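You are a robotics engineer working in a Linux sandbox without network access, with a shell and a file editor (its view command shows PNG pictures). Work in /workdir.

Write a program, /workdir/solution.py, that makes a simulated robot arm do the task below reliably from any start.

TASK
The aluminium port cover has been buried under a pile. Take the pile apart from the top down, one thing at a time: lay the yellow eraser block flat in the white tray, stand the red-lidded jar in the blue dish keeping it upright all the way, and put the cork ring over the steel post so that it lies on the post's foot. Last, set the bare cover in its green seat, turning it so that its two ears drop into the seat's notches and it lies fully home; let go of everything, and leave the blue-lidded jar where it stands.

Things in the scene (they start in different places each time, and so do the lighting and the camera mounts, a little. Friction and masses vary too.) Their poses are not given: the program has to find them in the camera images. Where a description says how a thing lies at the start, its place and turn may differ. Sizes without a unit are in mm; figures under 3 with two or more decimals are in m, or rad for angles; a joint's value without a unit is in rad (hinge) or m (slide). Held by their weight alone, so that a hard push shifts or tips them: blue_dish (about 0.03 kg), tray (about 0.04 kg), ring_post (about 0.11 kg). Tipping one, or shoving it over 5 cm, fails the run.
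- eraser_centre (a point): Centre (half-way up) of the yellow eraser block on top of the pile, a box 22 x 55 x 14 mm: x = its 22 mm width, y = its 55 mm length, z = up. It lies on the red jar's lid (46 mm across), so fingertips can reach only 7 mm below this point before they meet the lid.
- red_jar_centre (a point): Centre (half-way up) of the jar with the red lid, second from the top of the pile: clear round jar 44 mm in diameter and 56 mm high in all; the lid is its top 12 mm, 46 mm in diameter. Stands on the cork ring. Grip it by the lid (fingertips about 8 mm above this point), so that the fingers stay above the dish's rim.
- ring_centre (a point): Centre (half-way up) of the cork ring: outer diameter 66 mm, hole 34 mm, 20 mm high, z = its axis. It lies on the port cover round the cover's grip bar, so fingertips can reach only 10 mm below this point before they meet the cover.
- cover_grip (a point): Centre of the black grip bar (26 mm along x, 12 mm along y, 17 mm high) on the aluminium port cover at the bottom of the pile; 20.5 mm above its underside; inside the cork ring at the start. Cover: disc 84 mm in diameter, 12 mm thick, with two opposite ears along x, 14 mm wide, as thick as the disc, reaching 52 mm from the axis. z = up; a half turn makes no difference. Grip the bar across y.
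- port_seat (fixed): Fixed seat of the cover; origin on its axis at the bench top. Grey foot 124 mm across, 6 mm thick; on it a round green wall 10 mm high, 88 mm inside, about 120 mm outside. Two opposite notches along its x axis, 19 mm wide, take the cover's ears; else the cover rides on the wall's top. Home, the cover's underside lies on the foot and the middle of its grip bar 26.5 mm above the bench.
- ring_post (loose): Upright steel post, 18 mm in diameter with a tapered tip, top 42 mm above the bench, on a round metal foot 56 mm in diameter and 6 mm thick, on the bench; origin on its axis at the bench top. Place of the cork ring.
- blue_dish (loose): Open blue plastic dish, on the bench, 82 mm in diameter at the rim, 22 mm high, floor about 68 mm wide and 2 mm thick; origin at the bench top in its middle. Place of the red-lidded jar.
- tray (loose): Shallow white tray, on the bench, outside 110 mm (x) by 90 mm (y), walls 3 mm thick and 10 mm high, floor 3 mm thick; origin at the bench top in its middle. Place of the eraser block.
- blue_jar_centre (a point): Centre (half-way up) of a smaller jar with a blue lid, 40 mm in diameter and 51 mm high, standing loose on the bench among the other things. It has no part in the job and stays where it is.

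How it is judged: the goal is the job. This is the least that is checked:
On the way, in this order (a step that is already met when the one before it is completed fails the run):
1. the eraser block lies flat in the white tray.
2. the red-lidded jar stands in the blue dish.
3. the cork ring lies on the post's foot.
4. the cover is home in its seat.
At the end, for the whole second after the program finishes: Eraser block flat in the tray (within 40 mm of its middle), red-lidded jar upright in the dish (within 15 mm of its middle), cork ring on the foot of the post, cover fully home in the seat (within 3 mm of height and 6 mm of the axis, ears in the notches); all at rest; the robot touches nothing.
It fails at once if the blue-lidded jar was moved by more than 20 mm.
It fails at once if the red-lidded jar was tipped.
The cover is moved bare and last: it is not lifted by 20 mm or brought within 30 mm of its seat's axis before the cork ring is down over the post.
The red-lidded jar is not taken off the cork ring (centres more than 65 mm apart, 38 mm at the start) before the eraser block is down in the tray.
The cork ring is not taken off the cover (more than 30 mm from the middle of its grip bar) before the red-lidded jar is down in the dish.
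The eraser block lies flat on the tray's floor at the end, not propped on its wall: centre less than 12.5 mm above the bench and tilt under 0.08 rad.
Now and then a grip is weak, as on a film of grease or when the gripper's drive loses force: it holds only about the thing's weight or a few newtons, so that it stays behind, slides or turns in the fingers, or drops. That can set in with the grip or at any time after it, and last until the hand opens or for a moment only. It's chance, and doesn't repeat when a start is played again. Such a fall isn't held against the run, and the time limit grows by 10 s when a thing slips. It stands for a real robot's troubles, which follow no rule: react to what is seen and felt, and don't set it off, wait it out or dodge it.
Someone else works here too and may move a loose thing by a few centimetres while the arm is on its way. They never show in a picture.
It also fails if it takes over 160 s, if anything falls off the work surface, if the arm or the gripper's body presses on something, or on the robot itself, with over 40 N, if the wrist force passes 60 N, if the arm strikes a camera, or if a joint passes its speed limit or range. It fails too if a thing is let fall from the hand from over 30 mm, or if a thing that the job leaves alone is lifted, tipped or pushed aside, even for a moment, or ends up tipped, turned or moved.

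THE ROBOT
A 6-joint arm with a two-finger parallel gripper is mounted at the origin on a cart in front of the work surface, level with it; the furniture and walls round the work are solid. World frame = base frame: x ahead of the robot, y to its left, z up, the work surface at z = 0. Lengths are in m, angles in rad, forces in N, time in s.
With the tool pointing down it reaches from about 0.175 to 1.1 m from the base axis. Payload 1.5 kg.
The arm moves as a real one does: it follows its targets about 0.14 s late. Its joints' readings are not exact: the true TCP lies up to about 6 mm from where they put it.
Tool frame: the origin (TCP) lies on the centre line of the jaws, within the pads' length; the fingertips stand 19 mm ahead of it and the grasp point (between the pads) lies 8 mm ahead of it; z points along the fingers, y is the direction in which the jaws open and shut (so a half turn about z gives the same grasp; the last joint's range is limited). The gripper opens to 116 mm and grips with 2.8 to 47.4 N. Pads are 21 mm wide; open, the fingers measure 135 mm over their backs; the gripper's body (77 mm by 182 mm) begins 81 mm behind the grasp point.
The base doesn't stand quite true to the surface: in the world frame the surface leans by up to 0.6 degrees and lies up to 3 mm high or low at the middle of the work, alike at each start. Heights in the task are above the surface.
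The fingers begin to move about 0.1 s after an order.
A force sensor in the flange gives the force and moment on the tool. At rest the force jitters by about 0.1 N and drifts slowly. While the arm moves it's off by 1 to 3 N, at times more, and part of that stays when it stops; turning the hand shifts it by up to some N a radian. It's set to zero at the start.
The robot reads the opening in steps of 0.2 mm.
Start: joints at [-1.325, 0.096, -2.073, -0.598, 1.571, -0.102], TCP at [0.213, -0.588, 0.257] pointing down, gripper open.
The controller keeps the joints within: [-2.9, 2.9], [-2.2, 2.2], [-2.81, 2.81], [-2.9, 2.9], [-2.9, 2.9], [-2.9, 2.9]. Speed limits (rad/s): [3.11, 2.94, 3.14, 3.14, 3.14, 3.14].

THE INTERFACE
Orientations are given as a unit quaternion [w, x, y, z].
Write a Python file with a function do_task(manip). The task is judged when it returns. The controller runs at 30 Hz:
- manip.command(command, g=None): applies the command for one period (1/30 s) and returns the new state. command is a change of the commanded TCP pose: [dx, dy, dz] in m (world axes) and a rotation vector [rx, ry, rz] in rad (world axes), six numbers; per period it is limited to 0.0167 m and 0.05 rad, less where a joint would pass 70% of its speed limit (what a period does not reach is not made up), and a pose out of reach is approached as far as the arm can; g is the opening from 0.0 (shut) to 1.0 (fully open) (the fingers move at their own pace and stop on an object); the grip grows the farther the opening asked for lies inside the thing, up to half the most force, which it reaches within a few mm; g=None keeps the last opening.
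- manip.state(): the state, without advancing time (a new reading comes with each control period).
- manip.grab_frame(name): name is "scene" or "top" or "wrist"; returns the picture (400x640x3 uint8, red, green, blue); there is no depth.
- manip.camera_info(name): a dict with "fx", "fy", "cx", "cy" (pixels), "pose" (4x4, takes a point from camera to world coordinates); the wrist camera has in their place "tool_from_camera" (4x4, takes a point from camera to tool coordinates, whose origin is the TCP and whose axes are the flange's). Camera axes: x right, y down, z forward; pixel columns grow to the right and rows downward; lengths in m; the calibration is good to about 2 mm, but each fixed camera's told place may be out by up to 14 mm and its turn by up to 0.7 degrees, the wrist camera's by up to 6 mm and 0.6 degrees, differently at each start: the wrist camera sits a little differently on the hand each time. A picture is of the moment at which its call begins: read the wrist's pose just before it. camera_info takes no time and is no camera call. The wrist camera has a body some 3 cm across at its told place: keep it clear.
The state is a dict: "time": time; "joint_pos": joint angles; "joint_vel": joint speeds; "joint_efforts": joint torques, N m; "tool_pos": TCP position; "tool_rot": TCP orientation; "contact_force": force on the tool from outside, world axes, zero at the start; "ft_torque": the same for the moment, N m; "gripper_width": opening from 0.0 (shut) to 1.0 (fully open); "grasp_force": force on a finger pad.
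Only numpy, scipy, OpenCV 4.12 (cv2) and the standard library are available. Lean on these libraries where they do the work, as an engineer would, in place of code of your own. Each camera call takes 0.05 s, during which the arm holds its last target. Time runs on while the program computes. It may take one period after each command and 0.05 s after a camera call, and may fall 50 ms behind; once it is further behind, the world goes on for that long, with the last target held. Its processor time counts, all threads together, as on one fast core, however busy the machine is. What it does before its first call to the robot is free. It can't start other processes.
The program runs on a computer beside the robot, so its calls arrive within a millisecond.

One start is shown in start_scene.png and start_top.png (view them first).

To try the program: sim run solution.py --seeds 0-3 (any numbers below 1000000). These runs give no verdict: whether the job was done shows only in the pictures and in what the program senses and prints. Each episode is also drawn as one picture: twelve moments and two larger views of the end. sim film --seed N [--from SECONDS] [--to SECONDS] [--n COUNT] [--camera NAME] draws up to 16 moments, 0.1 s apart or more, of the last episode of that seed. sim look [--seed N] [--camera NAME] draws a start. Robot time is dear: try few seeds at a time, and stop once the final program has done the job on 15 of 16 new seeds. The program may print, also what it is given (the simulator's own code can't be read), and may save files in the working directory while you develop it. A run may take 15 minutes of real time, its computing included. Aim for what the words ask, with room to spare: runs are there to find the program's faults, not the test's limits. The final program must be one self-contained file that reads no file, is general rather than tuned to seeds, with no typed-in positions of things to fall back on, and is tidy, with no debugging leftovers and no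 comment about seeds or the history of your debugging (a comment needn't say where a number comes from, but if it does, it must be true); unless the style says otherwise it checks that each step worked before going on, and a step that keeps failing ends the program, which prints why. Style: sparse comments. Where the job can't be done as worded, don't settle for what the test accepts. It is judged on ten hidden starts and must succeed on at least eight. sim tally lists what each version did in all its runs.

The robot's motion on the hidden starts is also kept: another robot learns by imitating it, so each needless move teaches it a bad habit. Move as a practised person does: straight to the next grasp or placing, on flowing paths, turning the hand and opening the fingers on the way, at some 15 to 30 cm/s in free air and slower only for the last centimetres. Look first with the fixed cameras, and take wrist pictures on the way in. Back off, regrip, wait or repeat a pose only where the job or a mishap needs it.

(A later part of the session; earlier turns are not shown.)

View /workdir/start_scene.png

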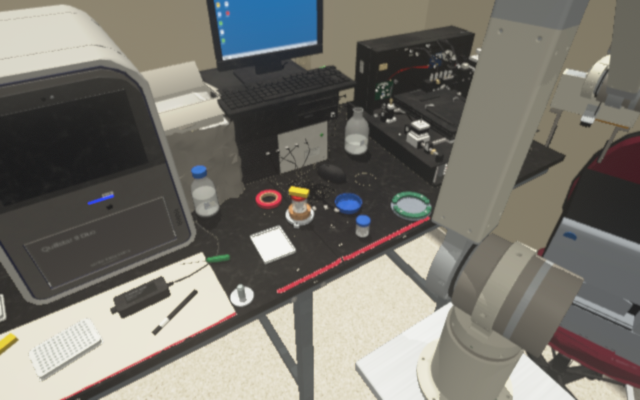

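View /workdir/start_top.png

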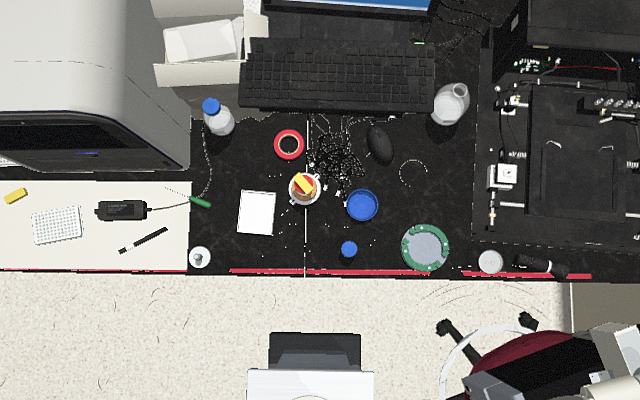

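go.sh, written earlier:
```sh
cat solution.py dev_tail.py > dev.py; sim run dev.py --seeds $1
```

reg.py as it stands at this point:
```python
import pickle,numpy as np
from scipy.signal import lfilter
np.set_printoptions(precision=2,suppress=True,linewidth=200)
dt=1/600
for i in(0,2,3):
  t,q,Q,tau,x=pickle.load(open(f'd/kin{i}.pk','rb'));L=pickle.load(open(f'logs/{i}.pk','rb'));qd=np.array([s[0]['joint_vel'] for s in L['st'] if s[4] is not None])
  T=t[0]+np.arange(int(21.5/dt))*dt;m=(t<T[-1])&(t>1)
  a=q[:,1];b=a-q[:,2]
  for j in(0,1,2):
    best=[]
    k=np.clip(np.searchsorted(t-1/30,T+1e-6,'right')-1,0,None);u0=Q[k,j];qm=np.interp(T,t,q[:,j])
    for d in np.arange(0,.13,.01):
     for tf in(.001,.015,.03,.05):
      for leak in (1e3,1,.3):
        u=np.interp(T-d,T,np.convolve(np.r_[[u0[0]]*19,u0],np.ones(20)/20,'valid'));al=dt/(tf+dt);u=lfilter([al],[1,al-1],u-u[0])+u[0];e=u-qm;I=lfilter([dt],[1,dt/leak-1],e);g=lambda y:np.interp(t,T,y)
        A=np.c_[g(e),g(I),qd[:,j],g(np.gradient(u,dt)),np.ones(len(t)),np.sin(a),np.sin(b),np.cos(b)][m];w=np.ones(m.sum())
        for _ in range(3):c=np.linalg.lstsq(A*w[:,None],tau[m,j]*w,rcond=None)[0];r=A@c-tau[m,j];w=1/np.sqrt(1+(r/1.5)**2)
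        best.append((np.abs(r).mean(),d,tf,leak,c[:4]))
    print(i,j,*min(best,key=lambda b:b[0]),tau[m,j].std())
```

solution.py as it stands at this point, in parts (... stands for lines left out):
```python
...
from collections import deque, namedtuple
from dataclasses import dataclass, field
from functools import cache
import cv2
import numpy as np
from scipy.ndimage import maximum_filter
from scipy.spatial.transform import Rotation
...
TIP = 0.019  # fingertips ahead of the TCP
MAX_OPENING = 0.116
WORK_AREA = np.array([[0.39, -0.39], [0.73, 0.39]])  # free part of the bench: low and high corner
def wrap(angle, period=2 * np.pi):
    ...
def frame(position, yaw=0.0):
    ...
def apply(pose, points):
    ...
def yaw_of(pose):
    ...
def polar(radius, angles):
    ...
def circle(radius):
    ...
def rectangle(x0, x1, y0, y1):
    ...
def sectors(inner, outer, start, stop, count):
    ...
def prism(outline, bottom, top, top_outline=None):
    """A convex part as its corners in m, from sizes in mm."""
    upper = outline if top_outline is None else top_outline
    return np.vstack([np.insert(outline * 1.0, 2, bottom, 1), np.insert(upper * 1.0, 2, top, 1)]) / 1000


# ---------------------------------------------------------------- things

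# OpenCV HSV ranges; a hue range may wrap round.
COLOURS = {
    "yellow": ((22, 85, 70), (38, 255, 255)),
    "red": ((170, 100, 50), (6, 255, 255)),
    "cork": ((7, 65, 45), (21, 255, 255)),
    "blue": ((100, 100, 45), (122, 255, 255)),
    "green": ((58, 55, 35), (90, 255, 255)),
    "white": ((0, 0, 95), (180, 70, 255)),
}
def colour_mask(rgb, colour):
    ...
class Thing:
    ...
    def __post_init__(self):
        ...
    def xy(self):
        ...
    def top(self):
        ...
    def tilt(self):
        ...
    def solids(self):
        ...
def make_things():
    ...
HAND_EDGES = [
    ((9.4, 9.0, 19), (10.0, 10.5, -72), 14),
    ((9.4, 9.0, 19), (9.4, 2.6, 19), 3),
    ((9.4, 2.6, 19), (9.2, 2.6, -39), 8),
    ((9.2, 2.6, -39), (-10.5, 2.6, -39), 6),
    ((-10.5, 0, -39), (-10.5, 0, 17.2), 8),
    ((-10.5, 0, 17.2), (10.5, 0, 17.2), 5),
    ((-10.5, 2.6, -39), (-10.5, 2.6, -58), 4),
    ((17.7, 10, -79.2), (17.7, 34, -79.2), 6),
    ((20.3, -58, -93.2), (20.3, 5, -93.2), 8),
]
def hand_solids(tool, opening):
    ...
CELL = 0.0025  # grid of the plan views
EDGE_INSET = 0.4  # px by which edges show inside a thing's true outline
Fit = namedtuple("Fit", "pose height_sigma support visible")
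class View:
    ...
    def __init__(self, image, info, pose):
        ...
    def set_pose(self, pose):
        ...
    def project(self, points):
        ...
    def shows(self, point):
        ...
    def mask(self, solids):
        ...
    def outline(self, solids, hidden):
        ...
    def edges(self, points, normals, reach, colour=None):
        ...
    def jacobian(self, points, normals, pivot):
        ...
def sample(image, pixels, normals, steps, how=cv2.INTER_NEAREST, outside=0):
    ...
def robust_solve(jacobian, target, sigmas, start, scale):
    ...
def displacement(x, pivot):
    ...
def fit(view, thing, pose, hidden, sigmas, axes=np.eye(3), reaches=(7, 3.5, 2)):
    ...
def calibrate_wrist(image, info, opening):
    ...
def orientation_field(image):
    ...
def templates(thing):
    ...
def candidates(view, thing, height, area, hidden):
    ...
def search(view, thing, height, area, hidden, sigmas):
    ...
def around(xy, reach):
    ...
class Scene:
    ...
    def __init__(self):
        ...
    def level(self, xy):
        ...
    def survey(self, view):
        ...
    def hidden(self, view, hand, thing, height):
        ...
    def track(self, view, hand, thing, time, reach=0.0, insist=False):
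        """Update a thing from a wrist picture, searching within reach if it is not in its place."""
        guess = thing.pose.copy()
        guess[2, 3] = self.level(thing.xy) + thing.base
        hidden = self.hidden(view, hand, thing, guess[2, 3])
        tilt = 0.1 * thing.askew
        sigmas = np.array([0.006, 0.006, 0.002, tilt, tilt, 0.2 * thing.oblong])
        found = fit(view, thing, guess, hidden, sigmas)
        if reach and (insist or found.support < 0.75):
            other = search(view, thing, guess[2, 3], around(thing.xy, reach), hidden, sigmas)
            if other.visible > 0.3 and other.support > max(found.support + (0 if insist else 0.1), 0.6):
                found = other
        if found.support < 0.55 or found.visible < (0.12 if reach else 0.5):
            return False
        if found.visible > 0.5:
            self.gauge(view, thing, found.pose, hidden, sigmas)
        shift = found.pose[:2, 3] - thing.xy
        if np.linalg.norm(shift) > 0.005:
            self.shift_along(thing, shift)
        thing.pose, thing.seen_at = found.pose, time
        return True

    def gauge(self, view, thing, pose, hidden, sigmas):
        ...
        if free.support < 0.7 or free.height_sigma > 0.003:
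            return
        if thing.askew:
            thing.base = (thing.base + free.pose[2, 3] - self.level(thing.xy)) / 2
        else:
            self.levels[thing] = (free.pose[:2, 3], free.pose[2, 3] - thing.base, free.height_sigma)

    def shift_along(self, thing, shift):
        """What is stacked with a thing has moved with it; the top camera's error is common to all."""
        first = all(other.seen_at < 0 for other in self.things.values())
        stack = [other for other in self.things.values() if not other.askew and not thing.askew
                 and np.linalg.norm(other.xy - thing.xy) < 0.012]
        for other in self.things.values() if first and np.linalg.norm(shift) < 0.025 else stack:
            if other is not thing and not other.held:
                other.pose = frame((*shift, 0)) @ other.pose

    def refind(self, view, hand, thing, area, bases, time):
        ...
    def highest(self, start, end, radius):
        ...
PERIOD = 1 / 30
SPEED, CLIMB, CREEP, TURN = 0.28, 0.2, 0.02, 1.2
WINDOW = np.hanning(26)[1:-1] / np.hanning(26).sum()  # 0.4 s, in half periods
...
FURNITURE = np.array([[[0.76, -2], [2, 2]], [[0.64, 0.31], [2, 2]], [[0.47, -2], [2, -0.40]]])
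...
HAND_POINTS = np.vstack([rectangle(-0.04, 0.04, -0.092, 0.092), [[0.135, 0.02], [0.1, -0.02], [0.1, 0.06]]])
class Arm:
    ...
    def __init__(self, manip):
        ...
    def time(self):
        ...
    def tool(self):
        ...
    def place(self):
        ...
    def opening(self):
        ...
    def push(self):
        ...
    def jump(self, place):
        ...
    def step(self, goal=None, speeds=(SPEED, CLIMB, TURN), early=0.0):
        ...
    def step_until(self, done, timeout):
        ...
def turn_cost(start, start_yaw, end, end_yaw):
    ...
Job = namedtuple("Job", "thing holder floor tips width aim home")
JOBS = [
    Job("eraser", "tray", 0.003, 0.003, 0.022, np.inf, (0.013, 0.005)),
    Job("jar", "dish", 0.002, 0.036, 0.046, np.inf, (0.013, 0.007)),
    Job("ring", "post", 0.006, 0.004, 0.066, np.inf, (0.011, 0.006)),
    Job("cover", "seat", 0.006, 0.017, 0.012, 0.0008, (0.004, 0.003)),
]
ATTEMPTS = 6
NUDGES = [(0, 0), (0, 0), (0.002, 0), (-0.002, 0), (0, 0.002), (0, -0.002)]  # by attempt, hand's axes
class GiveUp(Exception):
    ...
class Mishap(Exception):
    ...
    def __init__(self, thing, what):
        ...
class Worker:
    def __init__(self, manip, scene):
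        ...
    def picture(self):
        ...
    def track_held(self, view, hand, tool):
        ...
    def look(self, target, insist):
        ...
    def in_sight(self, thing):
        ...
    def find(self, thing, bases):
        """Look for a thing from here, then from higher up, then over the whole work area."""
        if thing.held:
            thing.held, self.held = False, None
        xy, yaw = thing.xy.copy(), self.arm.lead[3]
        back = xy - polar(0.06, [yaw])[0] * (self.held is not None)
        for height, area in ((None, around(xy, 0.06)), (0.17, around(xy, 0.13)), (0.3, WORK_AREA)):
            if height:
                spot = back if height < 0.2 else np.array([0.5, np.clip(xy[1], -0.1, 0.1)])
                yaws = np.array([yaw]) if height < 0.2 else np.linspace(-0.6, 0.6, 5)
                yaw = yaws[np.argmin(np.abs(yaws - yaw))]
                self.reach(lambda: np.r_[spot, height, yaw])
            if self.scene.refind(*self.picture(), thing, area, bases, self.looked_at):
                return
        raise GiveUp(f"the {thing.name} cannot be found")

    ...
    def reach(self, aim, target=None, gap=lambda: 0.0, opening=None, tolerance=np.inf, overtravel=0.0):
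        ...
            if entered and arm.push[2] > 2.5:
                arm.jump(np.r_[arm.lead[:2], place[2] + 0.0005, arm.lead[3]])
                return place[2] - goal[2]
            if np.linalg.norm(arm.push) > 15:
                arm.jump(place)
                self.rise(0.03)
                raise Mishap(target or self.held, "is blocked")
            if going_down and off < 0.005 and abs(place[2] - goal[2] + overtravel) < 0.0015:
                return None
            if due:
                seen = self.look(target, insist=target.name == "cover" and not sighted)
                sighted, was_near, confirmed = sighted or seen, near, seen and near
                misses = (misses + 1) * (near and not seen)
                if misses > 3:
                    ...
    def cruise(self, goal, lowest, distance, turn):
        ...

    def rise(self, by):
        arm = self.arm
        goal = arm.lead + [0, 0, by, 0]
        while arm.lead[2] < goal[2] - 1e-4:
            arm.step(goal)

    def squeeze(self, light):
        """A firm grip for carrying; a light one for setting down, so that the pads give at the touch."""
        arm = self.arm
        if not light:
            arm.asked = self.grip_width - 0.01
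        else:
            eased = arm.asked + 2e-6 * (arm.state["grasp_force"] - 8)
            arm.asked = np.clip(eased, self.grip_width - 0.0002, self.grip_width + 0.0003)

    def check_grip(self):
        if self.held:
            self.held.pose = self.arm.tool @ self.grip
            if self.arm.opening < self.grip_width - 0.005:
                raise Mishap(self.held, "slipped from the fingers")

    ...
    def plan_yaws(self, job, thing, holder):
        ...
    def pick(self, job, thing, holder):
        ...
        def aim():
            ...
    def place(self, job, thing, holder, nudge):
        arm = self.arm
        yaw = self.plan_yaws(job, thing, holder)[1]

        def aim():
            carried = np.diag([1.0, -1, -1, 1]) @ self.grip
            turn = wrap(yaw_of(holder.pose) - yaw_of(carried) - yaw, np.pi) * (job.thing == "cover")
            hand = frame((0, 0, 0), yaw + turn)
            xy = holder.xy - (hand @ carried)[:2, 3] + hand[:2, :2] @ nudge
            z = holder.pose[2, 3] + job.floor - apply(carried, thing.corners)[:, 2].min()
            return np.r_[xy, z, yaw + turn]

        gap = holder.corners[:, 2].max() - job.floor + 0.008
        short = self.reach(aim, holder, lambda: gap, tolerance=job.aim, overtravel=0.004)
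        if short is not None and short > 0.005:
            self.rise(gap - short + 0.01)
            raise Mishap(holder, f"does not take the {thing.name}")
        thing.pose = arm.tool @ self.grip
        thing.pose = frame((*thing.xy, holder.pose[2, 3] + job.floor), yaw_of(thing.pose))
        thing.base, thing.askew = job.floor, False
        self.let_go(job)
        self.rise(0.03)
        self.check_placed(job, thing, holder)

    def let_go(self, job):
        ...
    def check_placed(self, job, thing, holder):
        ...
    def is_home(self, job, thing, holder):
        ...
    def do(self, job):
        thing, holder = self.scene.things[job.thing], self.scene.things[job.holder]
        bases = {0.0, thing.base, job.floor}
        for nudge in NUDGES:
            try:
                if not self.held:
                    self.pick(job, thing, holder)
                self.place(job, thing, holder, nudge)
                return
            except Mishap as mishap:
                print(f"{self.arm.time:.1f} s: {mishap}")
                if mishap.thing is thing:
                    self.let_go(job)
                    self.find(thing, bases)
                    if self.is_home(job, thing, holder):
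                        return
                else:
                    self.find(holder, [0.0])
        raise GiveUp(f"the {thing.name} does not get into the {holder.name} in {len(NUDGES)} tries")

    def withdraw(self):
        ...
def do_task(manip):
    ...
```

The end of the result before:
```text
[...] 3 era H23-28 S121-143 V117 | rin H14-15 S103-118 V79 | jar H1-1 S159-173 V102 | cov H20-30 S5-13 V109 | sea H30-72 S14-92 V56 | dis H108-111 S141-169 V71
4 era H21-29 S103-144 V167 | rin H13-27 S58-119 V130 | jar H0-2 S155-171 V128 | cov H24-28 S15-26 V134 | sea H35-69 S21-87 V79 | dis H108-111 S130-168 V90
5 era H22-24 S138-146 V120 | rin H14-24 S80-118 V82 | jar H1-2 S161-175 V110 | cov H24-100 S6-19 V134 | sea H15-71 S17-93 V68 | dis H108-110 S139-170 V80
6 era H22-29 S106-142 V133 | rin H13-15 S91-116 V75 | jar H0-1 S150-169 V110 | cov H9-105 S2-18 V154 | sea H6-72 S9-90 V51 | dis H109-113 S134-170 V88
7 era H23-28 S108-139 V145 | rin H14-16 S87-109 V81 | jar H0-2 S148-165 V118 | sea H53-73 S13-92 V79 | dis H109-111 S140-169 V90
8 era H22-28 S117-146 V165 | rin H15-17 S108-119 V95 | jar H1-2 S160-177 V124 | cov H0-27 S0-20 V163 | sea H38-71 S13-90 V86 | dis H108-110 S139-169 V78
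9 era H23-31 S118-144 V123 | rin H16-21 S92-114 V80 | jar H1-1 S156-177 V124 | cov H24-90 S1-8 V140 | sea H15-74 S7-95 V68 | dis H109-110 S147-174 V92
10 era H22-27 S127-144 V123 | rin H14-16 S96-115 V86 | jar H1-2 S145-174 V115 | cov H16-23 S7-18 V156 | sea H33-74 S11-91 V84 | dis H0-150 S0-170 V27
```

```bash
cd /workdir; python3 - <<'E'
exec(open('ed.py').read())
rep('"yellow": ((22, 85, 70)','"yellow": ((20, 85, 70)')
rep('"green": ((58, 55, 35)','"green": ((55, 48, 35)')
between("    def squeeze(self, light):","    def check_grip",'''    def squeeze(self, light):
        """A firm grip for carrying; a light one for setting down, so that the pads give at the touch."""
        arm = self.arm
        if not light:
            arm.asked = self.grip_width - 0.01
        elif arm.asked < self.grip_width - 0.005 and arm.state["grasp_force"] > 15:
            arm.asked = arm.opening - 0.0002

''')
between("        for nudge in NUDGES:\n            try:","        raise GiveUp(f\"the {thing.name} does not get",'''        missed = None
        for nudge in NUDGES:
            try:
                if missed is holder:
                    self.find(holder, [0.0])
                elif missed is thing:
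                    self.let_go(job)
                    self.find(thing, bases)
                    if self.is_home(job, thing, holder):
                        return
                if not self.held:
                    self.pick(job, thing, holder)
                self.place(job, thing, holder, nudge)
                return
            except Mishap as mishap:
                print(f"{self.arm.time:.1f} s: {mishap}")
                missed = mishap.thing
''')
rep("abs(place[2] - goal[2] + overtravel) < 0.0015:","abs(place[2] - goal[2] + overtravel) < 0.0025:")
rep("overtravel=0.004)","overtravel=0.005)")
rep('''        if thing.held:
            thing.held, self.held = False, None
        xy, yaw''','''        xy, yaw''')
save()
E
cat > replay.py <<'E'
import sys,pickle,glob,collections
from solution import *
np.set_printoptions(precision=1,suppress=True,linewidth=220)
def tool(s):
    W=frame(s['tool_pos']);W[:3,:3]=Rotation.from_quat(s['tool_rot'],scalar_first=True).as_matrix();return W
sc=Scene();th=sc.things;rng=np.random.default_rng(0);R=collections.defaultdict(list);D=float(sys.argv[1])/1000
for i in map(int,sys.argv[2:]):
  L=pickle.load(open(f'logs/{i}.pk','rb'))
  for f in L['fr']:
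    if not f.get('ok'):continue
    W=tool(f['st']);v=View(f['im'],f['info'],W@f['mount']);t=th[f['target']];out=[];ref=f['poses'][t.name]
    for k in range(6):
        for n in th:th[n].pose=f['poses'][n].copy();th[n].held=n==f['held'];th[n].seen_at=0
        sc.levels={};sc.level=lambda xy:f['level'];t.base={'eraser':.088,'jar':.032,'ring':.012}.get(t.name,0)
        hand=hand_solids(W,f['st']['gripper_width']*.116)+(th[f['held']].solids() if f['held'] else [])
        d=np.r_[polar(D*rng.uniform(.3,1)*(k>0),[rng.uniform(0,7)])[0],0]
        for n in th:
            if not th[n].held and np.linalg.norm(f['poses'][n][:2,3]-ref[:2,3])<.012:th[n].pose=frame(d)@th[n].pose
        ok=sc.track(v,hand,t,0,.07);out.append((ok,np.linalg.norm(t.xy-ref[:2,3])*1000))
    out=np.array(out);R[t.name].append(out)
    if (out[:,1][out[:,0]>0]>3).any() or out[:,0].mean()<.5:print(i,'%.2f'%f['st']['time'],t.name,'off',int(np.linalg.norm(W[:2,3]-ref[:2,3])*1000),out[:,0],out[:,1])
for n,r in R.items():r=np.vstack(r);print(n,len(r),'ok',r[:,0].mean().round(2),'bad',((r[:,1]>3)*r[:,0]).mean().round(3))
E
python3 replay.py 12 4 5 6 7 8 9 10; python3 replay.py 45 4 5 6 7 8 9 10
```

```text
4 2.17 eraser off 218 [1. 1. 1. 1. 1. 1.] [3.3 3.2 3.4 3.5 3.4 3.5]
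4 3.08 eraser off 1 [1. 1. 1. 1. 1. 1.] [3.8 3.8 3.8 3.8 3.8 3.8]
4 5.18 tray off 31 [1. 1. 1. 1. 1. 1.] [0.5 5.2 8.  1.6 0.5 0.5]
4 19.82 cover off 117 [1. 0. 1. 1. 1. 1.] [ 0.3 10.3  6.1  0.5  0.3  0.4]
5 2.53 eraser off 113 [1. 1. 1. 1. 1. 1.] [4.9 4.9 4.9 5.  4.3 5. ]
6 1.93 eraser off 73 [1. 1. 1. 1. 1. 1.] [3.  3.  4.3 4.3 4.3 4.3]
6 4.48 tray off 45 [1. 1. 1. 1. 1. 1.] [0.2 0.2 4.  0.2 0.2 0.2]
6 4.83 tray off 3 [1. 1. 1. 1. 1. 1.] [0.3 0.3 0.3 5.1 0.3 0.3]
7 1.77 eraser off 210 [1. 1. 1. 1. 1. 1.] [4.5 5.4 4.8 4.4 4.2 4.2]
7 2.28 eraser off 64 [1. 1. 1. 1. 1. 1.] [1.5 1.6 1.8 3.8 1.6 1.7]
8 4.53 tray off 66 [1. 1. 1. 1. 1. 1.] [0.1 0.1 0.1 0.  4.2 0.1]
9 3.03 eraser off 205 [1. 1. 1. 1. 1. 1.] [4.7 5.5 5.5 6.1 5.8 4.3]
9 20.48 cover off 231 [1. 1. 1. 1. 1. 1.] [0.2 3.1 0.2 0.1 0.4 0.5]
10 3.50 eraser off 124 [1. 1. 1. 1. 1. 1.] [4.5 5.  5.6 2.  4.3 4. ]
10 4.07 eraser off 7 [1. 1. 1. 1. 1. 1.] [6.7 6.7 6.8 6.7 6.6 6.6]
10 4.42 eraser off 7 [1. 1. 1. 1. 1. 1.] [5.8 5.9 6.  5.9 5.9 5.9]
10 4.77 eraser off 2 [1. 1. 1. 1. 1. 1.] [6.1 6.1 6.2 6.2 6.  6.1]
eraser 150 ok 0.97 bad 0.393
tray 114 ok 1.0 bad 0.044
jar 138 ok 0.98 bad 0.0
dish 126 ok 1.0 bad 0.0
ring 138 ok 0.99 bad 0.0
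post 126 ok 0.94 bad 0.0
cover 114 ok 0.99 bad 0.018
seat 162 ok 0.99 bad 0.0
4 2.17 eraser off 218 [1. 1. 1. 1. 1. 1.] [3.3 3.5 3.4 3.4 3.4 3.4]
4 3.08 eraser off 1 [1. 1. 1. 1. 1. 1.] [3.8 3.8 3.8 3.8 3.8 3.8]
4 9.82 dish off 117 [1. 0. 0. 0. 0. 0.] [ 0.1 32.9 36.2 37.4 42.8 40. ]
4 10.07 dish off 62 [1. 0. 0. 0. 1. 0.] [ 0.1 43.9 21.7 41.5  0.2 32. ]
5 2.53 eraser off 113 [1. 1. 1. 1. 1. 1.] [4.9 5.  5.  5.  4.9 5. ]
5 13.93 ring off 122 [1. 0. 0. 0. 0. 0.] [ 0.3 28.8 21.6 35.9 34.9 31.6]
5 19.03 cover off 136 [1. 0. 0. 0. 0. 0.] [ 0.3 29.3 22.8 18.  27.2 32.8]
6 1.93 eraser off 73 [1. 1. 1. 1. 1. 1.] [3.  4.3 4.3 3.1 3.5 4.3]
7 1.77 eraser off 210 [1. 1. 1. 1. 1. 1.] [4.5 4.3 4.5 4.5 4.2 4.3]
7 18.35 post off 3 [1. 0. 0. 0. 0. 0.] [ 0.2 35.4 30.2 38.3 15.3 30.7]
8 1.36 eraser off 233 [1. 1. 0. 1. 1. 1.] [ 2.4 24.3 23.9 25.  24.8 24.7]
8 1.94 eraser off 68 [1. 0. 0. 0. 0. 0.] [ 0.9 27.3 23.7 30.5 24.4 44.2]
8 18.23 post off 5 [1. 0. 0. 0. 0. 0.] [ 0.  34.3 18.1 29.4 41.5 19.3]
9 3.03 eraser off 205 [1. 1. 1. 1. 1. 1.] [4.7 5.9 4.4 6.1 6.  6. ]
10 3.50 eraser off 124 [1. 1. 1. 1. 1. 1.] [4.5 5.8 6.  7.7 5.7 6. ]
10 4.07 eraser off 7 [1. 1. 1. 1. 1. 1.] [6.7 6.6 6.8 6.7 6.6 6.7]
10 4.42 eraser off 7 [1. 1. 1. 1. 1. 1.] [5.8 5.9 5.9 5.9 5.9 5.9]
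10 4.77 eraser off 2 [1. 1. 1. 1. 1. 1.] [6.1 6.2 6.2 6.1 6.1 6.1]
10 8.68 jar off 118 [1. 0. 0. 0. 0. 1.] [ 1.1 22.8 30.7 20.4 39.4  1. ]
10 8.90 jar off 64 [1. 0. 0. 0. 0. 0.] [ 1.2 25.7 35.2 34.3 30.4 36.1]
10 14.82 ring off 193 [1. 0. 0. 1. 0. 0.] [ 0.1 24.1 44.   2.2 44.3 42.4]
eraser 150 ok 0.96 bad 0.427
tray 114 ok 0.97 bad 0.0
jar 138 ok 0.93 bad 0.0
dish 126 ok 0.93 bad 0.0
ring 138 ok 0.93 bad 0.0
post 126 ok 0.9 bad 0.0
cover 114 ok 0.95 bad 0.0
seat 162 ok 0.93 bad 0.0
```

```bash
cd /workdir; cat > zoom.py <<'E'
import sys,pickle
from solution import *
def tool(s):
    W=frame(s['tool_pos']);W[:3,:3]=Rotation.from_quat(s['tool_rot'],scalar_first=True).as_matrix();return W
sc=Scene();th=sc.things;O=[]
for a in sys.argv[1:]:
    i,tt=a.split(':');L=pickle.load(open(f'logs/{i}.pk','rb'));f=min(L['fr'][2:],key=lambda f:abs(f['st']['time']-float(tt)))
    W=tool(f['st']);v=View(f['im'],f['info'],W@f['mount']);t=th[f['target']]
    for n in th:th[n].pose=f['poses'][n].copy();th[n].held=n==f['held'];th[n].seen_at=0
    sc.level=lambda xy:f['level'];t.base={'eraser':.088,'jar':.032,'ring':.012}.get(t.name,0)
    hand=hand_solids(W,f['st']['gripper_width']*.116)+(th[f['held']].solids() if f['held'] else []);old=t.pose;sc.track(v,hand,t,0,.07)
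    c=v.project(t.pose[:3,3]+[0,0,t.face/2]);k=4;M=np.array([[k,0,240-k*c[0]],[0,k,240-k*c[1]]]);b=cv2.warpAffine(f['im'][:,:,::-1].copy(),M,(480,480),flags=cv2.INTER_CUBIC)
    for P,col in((old,(255,255,0)),(t.pose,(255,0,255))):
        for p in v.project(v.outline([apply(P,q) for q in t.parts],sc.hidden(v,hand,t,P[2,3]))[0]):cv2.circle(b,tuple(map(int,np.rint(M@[*p,1]))),1,col,-1)
    O.append(b)
O+=[O[0]*0]*(-len(O)%4);cv2.imwrite('m.png',np.vstack([np.hstack(O[i:i+4]) for i in range(0,len(O),4)]))
E
python3 zoom.py 4:2.17 4:3.08 5:2.53 6:1.93 9:3.03 10:4.07 10:4.77 7:1.77
```

View /workdir/m.png

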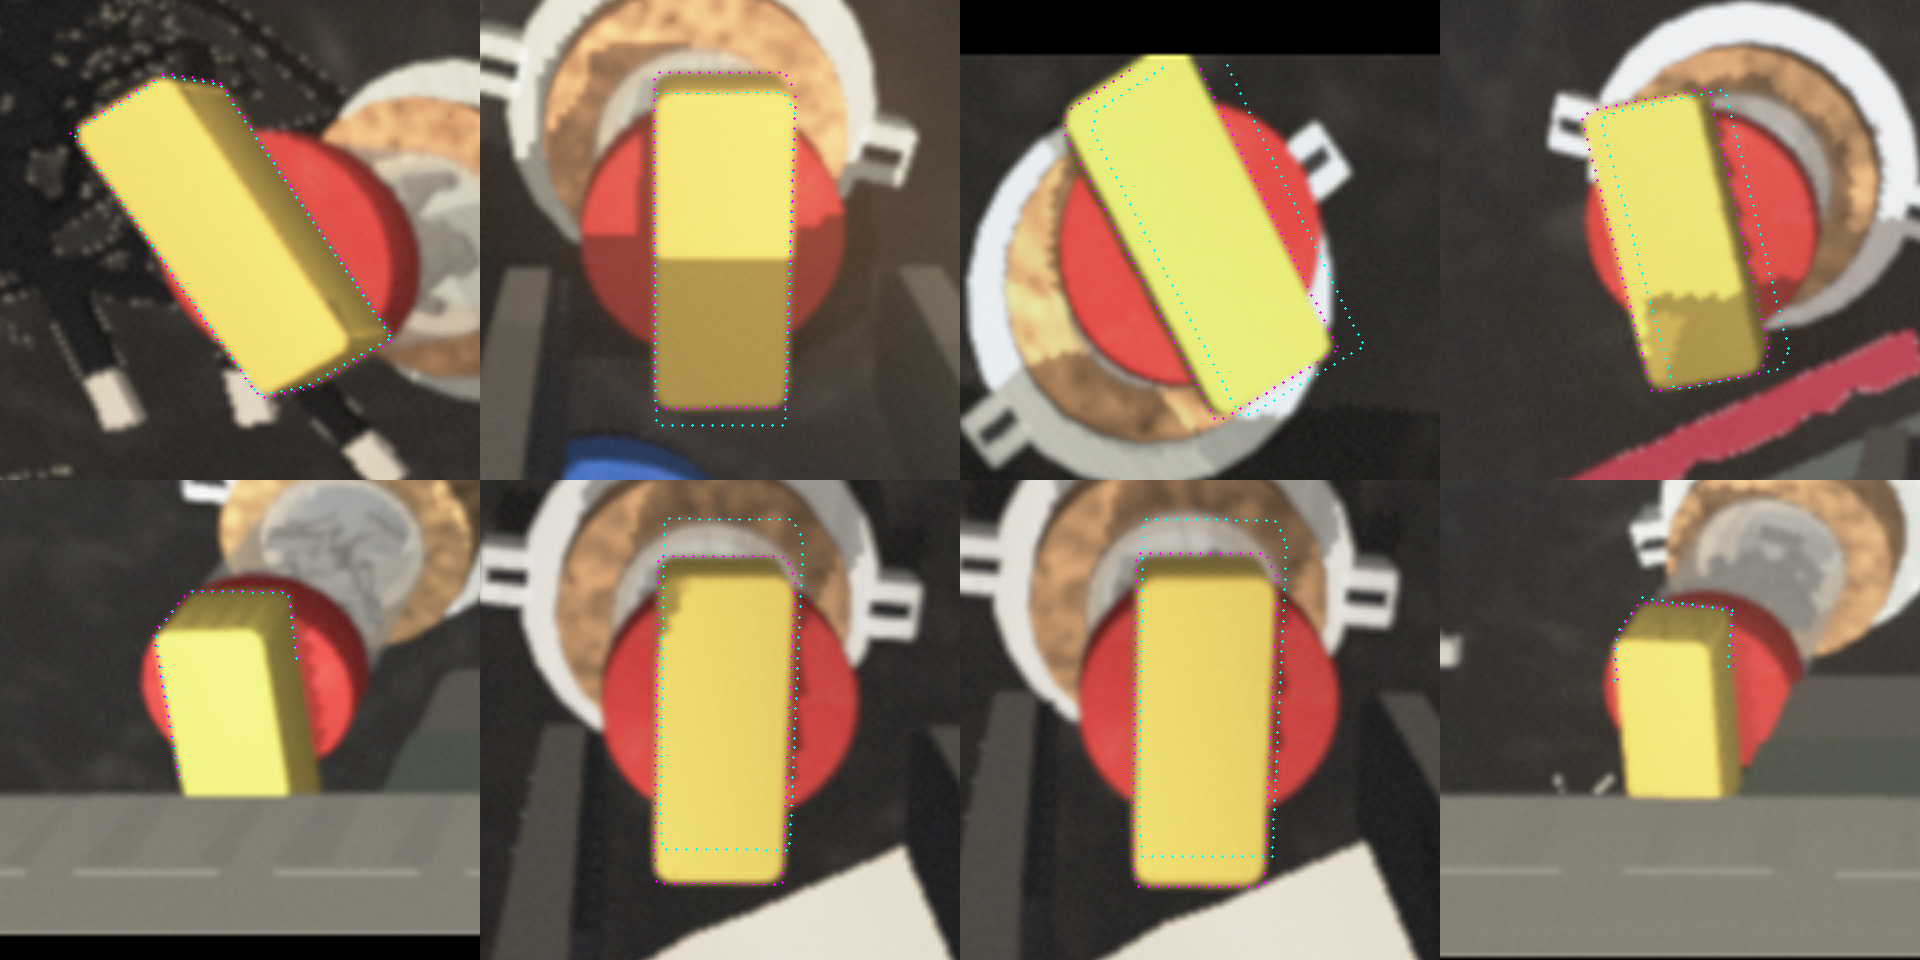

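```bash
cd /workdir; python3 - <<'E'
exec(open('ed.py').read())
rep("self.shift_along(thing, shift)","self.shift_along(thing, shift, time)")
rep("def shift_along(self, thing, shift):","def shift_along(self, thing, shift, time):")
rep("if other is not thing and not other.held:\n                other.pose = frame","if other is not thing and not other.held and other.seen_at < time:\n                other.pose = frame")
save()
E
sh go.sh 13,15,17,21,28,7
```

```text
seed 13: ran (27.47 s, 0.43 s of it while the program computed)
  peaks (forces smoothed over 0.04 s; joint_speed as a share of its limit): {'wrist_N': 19.37, 'joint_speed': 0.52}; upsets: ['tray was moved 32 mm at 4.2 s']
  printed:
      eraser: eraser@3.3:None tray@6.1:1.8 | rel [-0.4  0.9  0.1] tilt 0.000 dyaw -1.276 grip [-1.  -0.1 23.8]
      jar: jar@9.9:None dish@12.2:-2.5 | rel [-0.2 -2.6 -1.9] tilt 0.000 dyaw -0.000 grip [ 1.6  0.2 63.2]
      ring: ring@14.5:None post@18.4:0.8 | rel [ 1.1  0.8 -0. ] tilt 0.000 dyaw -0.000 grip [-0.2  0.2 24.4]
      cover: cover@21.9:None seat@25.2:None | rel [ 0.2  0.  -0.4] tilt 0.000 dyaw -0.000 grip [-0.6  0.4 37.2]
    done
    log 13
seed 15: ran (34.65 s, 0.78 s of it while the program computed)
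  peaks (forces smoothed over 0.04 s; joint_speed as a share of its limit): {'wrist_N': 11.43, 'joint_speed': 0.35}
  printed:
      eraser: eraser@3.6:None tray@6.6:1.7 | rel [-0.4  1.6 -1.7] tilt 0.000 dyaw 0.772 grip [-0.7 -0.2 24.3]
      jar: jar@10.0:None dish@13.0:-1.7 | rel [ 1.2  0.1 -2.2] tilt 0.000 dyaw 0.002 grip [-2.4  0.1 57.9]
      ring: ring@15.9:None post@18.6:-1.3 | rel [ 1.1 -0.8 -1.3] tilt 0.000 dyaw -0.000 grip [-0.2 -0.  24.4]
      cover: cover@21.7:None seat@24.8:None | rel [ 0.7 -0.4  4. ] tilt 0.000 dyaw -0.002 grip [ 1.5  0.2 34.8]
    25.3 s: the cover is not home in the seat
      found 25.4 cover [ 607.7 -196.1   15.3] base 11.7 askew True tilt 0.18
    25.8 s: the cover was not gripped
      found 26.1 cover [ 606.4 -196.7   13.9] base 0.0 askew False tilt 0.00
      cover: cover@25.5:None cover@27.2:None seat@28.8:1.8 | rel [0.5 0.2 3.4] tilt 0.000 dyaw 0.003 grip [-0.3  0.1 38. ]
    29.2 s: the cover is not home in the seat
      found 29.3 cover [ 606.8 -196.4   14.8] base 6.0 askew False tilt 0.00
      cover: cover@30.6:None seat@32.3:None | rel [-3.4  1.  -1.4] tilt 0.000 dyaw -0.006 grip [-0.2  0.1 40.9]
    done
    log 14
seed 17: ran (29.34 s, 0.49 s of it while the program computed)
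  peaks (forces smoothed over 0.04 s; joint_speed as a share of its limit): {'wrist_N': 13.07, 'joint_speed': 0.6}
  printed:
      eraser: eraser@4.2:None tray@6.5:2.3 | rel [-0.2 -0.1  1.6] tilt 0.000 dyaw -0.432 grip [-0.4 -0.2 23.7]
      jar: jar@8.8:None dish@11.8:None | rel [ 0.8 -0.1 -2.3] tilt 0.000 dyaw 0.001 grip [-0.8  0.2 57.9]
      ring: ring@14.4:None post@17.2:-1.6 | rel [ 0.3 -0.3 -1.5] tilt 0.000 dyaw -0.000 grip [ 1.  0. 24.]
      cover: cover@20.0:None seat@24.1:-1.1 | rel [ 0.7 -0.7  0.1] tilt 0.000 dyaw -0.002 grip [-0.4  0.2 36.8]
    24.5 s: the cover does not lie as it was set down
      found 24.6 cover [ 467.4 -327.8   13.8] base 10.1 askew True tilt 0.18
      cover: cover@25.7:None seat@27.1:None | rel [-1.1 -0.4 -1.2] tilt 0.000 dyaw 0.029 grip [ 1.6 -1.9 35. ]
    done
    log 12
seed 21: ran (29.0 s, 0.48 s of it while the program computed)
  peaks (forces smoothed over 0.04 s; joint_speed as a share of its limit): {'wrist_N': 15.29, 'joint_speed': 0.54}
  printed:
      eraser: eraser@3.1:None tray@6.2:1.6 | rel [0.7 0.1 0.2] tilt 0.000 dyaw 1.095 grip [-0.6 -0.2 24.7]
      jar: jar@9.4:None dish@13.4:-1.9 | rel [ 1.   0.3 -1.3] tilt 0.000 dyaw -0.001 grip [-1.5  0.3 59.1]
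      ring: ring@17.1:None post@20.2:-0.3 | rel [ 0.5  0.1 -0.4] tilt 0.000 dyaw -0.000 grip [-0.5  0.  24.5]
      cover: cover@23.5:None seat@26.7:-1.9 | rel [ 0.9 -0.5 -0.7] tilt 0.000 dyaw 0.008 grip [-0.4  0.4 37.5]
    done
    log 11
seed 28: ran (29.49 s, 0.47 s of it while the program computed)
  peaks (forces smoothed over 0.04 s; joint_speed as a share of its limit): {'wrist_N': 18.99, 'joint_speed': 0.58}
  printed:
      eraser: eraser@4.8:None tray@7.9:0.1 | rel [-1.1 -0.5 -1.9] tilt 0.000 dyaw 0.657 grip [-0.2 -0.2 23.7]
      jar: jar@10.9:None dish@14.3:None | rel [ 0.5  0.6 -1.4] tilt 0.000 dyaw -0.000 grip [-0.6  0.4 58.1]
      ring: ring@17.5:None post@20.2:-0.7 | rel [ 1.8  0.4 -0.2] tilt 0.000 dyaw 0.262 grip [-0.3  0.1 24.6]
      cover: cover@23.6:None seat@27.2:-0.2 | rel [-0.3 -0.1 -1.8] tilt 0.000 dyaw 0.006 grip [ 0.  -0.1 35.6]
    done
    log 15
seed 7: ran (25.62 s, 0.38 s of it while the program computed)
  peaks (forces smoothed over 0.04 s; joint_speed as a share of its limit): {'wrist_N': 11.43, 'joint_speed': 0.38}
  printed:
      eraser: eraser@3.9:None tray@6.6:-0.8 | rel [ 0.9  0.9 -1.3] tilt 0.000 dyaw 0.885 grip [ 1.1 -0.1 22.5]
      jar: jar@9.3:None dish@11.9:-2.9 | rel [ 0.3 -0.4 -1.9] tilt 0.000 dyaw 0.000 grip [-0.7  0.1 57.6]
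      ring: ring@14.2:None post@16.8:-0.8 | rel [ 1.4 -0.4 -1.2] tilt 0.000 dyaw -0.000 grip [-0.   0.1 24.5]
      cover: cover@20.1:None seat@23.3:None | rel [1.9 0.3 0.6] tilt 0.000 dyaw -0.008 grip [ 0.6  0.3 35.4]
    done
    log 16
seed 7 drawn, picture: /workdir/pics/film_20_7.png
seed 13 drawn, picture: /workdir/pics/film_20_13.png
seed 15 drawn, picture: /workdir/pics/film_20_15.png
seed 17 drawn, picture: /workdir/pics/film_20_17.png
seed 21 drawn, picture: /workdir/pics/film_20_21.png
seed 28 drawn, picture: /workdir/pics/film_20_28.png
6 run
```

```bash
cd /workdir; cat > zoom2.py <<'E'
import sys,pickle
from solution import *
def tool(s):
    W=frame(s['tool_pos']);W[:3,:3]=Rotation.from_quat(s['tool_rot'],scalar_first=True).as_matrix();return W
th=make_things();O=[];n=sys.argv[1];t=th[n]
for a in sys.argv[2:]:
    i,tt=a.split(':');L=pickle.load(open(f'logs/{i}.pk','rb'));f=min([f for f in L['fr'] if 'poses' in f],key=lambda f:abs(f['st']['time']-float(tt)))
    W=tool(f['st']);v=View(f['im'],f['info'],W@f['mount']);P=f['poses'][n]
    c=v.project(P[:3,3]+[0,0,t.face/2]);k=2.6;M=np.array([[k,0,315-k*c[0]],[0,k,315-k*c[1]]]);b=cv2.warpAffine(f['im'][:,:,::-1].copy(),M,(630,630),flags=cv2.INTER_CUBIC)
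    for p in v.project(v.outline([apply(P,q) for q in t.parts],np.zeros((400,640),'u1'))[0]):cv2.circle(b,tuple(map(int,np.rint(M@[*p,1]))),1,(255,0,255),-1)
    cv2.putText(b,a,(5,25),0,.8,(0,255,255),2);O.append(b)
O+=[O[0]*0]*(-len(O)%3);cv2.imwrite('m.png',np.vstack([np.hstack(O[i:i+3]) for i in range(0,len(O),3)]))
E
python3 zoom2.py cover 14:24 14:25.2 14:29.1 14:32.7 12:23.3 12:24.4; python3 show.py 14 t 21 25.3;  python3 show.py 14 s 24.2 25 | awk 'NR%2';python3 show.py 13 t 9.9 12.3
```

View /workdir/m.png

```text
22.71 [ 477.3 -114.8   86.4] seat False [ 605.3 -200.3    7.1] 160.6 lev 3.4 (array([ 1. ,  0.2, 36.2]), array([-0.1, -0. ])) ['blue jar']
23.02 [ 551.  -160.6   94.5] seat True [ 609.7 -198.8    6.2] 159.9 lev 3.9 (array([ 0.9,  0.2, 36.2]), array([-0.1, -0. ])) ['ring', 'seat']
23.36 [ 603.6 -192.5   83.5] seat True [ 606.3 -196.6    3.6] 160.8 lev 3.4 (array([ 0.9,  0.2, 36.2]), array([-0.1, -0. ])) ['seat']
23.69 [ 607.5 -196.4   66.9] seat True [ 606.1 -196.5    4.4] 160.8 lev 3.6 (array([ 1.4,  0.1, 34.9]), array([-3.3, -0. ])) ['seat']
24.02 [ 608.8 -197.5   66.5] seat True [ 606.1 -196.4    4.6] 160.8 lev 3.7 (array([ 1.5,  0.2, 34.8]), array([-3.3, -0. ])) ['seat']
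25.21 [ 605.  -196.    44.5] None None   lev 3.7  ['seat']
25.26 [ 605.  -195.9   44.5] None None   lev 3.7  ['cover']
24.21 [ 606.1 -196.4   59.7] [ 604.9 -195.4   54.4] [ 604.7 -195.7   50.4] [-1.6 -0.4 -0.8] 12.0 13.1
24.27 [ 605.4 -196.1   57.2] [ 604.8 -195.4   53. ] [ 604.7 -195.7   49.1] [-1.9 -0.1 -1. ] 12.0 13.1
24.34 [ 605.1 -196.    55.3] [ 604.8 -195.3   51.6] [ 604.7 -195.7   47.8] [-2.1  0.1 -0.7] 12.0 13.1
24.41 [ 605.1 -196.    53.7] [ 604.8 -195.3   50.3] [ 604.7 -195.7   46.4] [-2.   0.4 -0.7] 12.0 13.1
24.48 [ 605.  -196.    52.4] [ 604.7 -195.3   48.9] [ 604.7 -195.7   45.1] [-1.7 -0.  -1.1] 12.0 13.1
24.54 [ 605.  -195.9   51.2] [ 604.7 -195.3   47.6] [ 604.7 -195.7   43.8] [-1.6 -0.1 -1. ] 12.0 13.1
24.61 [ 605.  -195.9   49.8] [ 604.7 -195.2   46.3] [ 604.7 -195.7   43.4] [-1.6 -0.4 -1.2] 12.0 13.1
24.68 [ 604.9 -195.9   48.5] [ 604.7 -195.2   45. ] [ 604.7 -195.7   43.4] [-1.5  0.3 -1.2] 12.0 13.1
24.74 [ 604.8 -195.9   47.2] [ 604.7 -195.2   44.1] [ 604.7 -195.7   43.4] [-1.6  0.4 -1. ] 12.0 13.1
24.81 [ 604.8 -195.8   46. ] [ 604.7 -195.2   43.6] [ 604.7 -195.7   43.4] [-1.1 -0.2 -1.2] 12.0 13.1
24.88 [ 605.  -195.9   45.4] [ 604.7 -195.2   43.4] [ 604.7 -195.7   43.4] [-3.2  0.9  9.3] 12.0 13.1
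24.94 [ 605.4 -196.1   45.4] [ 604.7 -195.2   43.4] [ 604.7 -195.7   43.4] [-3.2  0.5  8.5] 12.0 13.1
10.63 [ 469.  -168.   102.2] dish True [ 574.8 -327.     3.8] -0.0 lev 4.2 (array([-0.2,  0.1, 56.7]), array([-0.,  0.])) ['cover', 'dish', 'blue jar']
11.22 [ 537.5 -272.3  130.4] dish True [ 573.1 -325.5    4.4] 0.0 lev 4.1 (array([-0.4,  0.2, 57.2]), array([-0.,  0.])) ['ring', 'cover', 'dish', 'blue jar']
11.57 [ 569.1 -322.4   98.2] dish True [ 572.6 -324.6    4.8] -0.0 lev 4.2 (array([ 1.6,  0.2, 63.2]), array([-2.6,  0. ])) ['ring', 'dish', 'blue jar']
```

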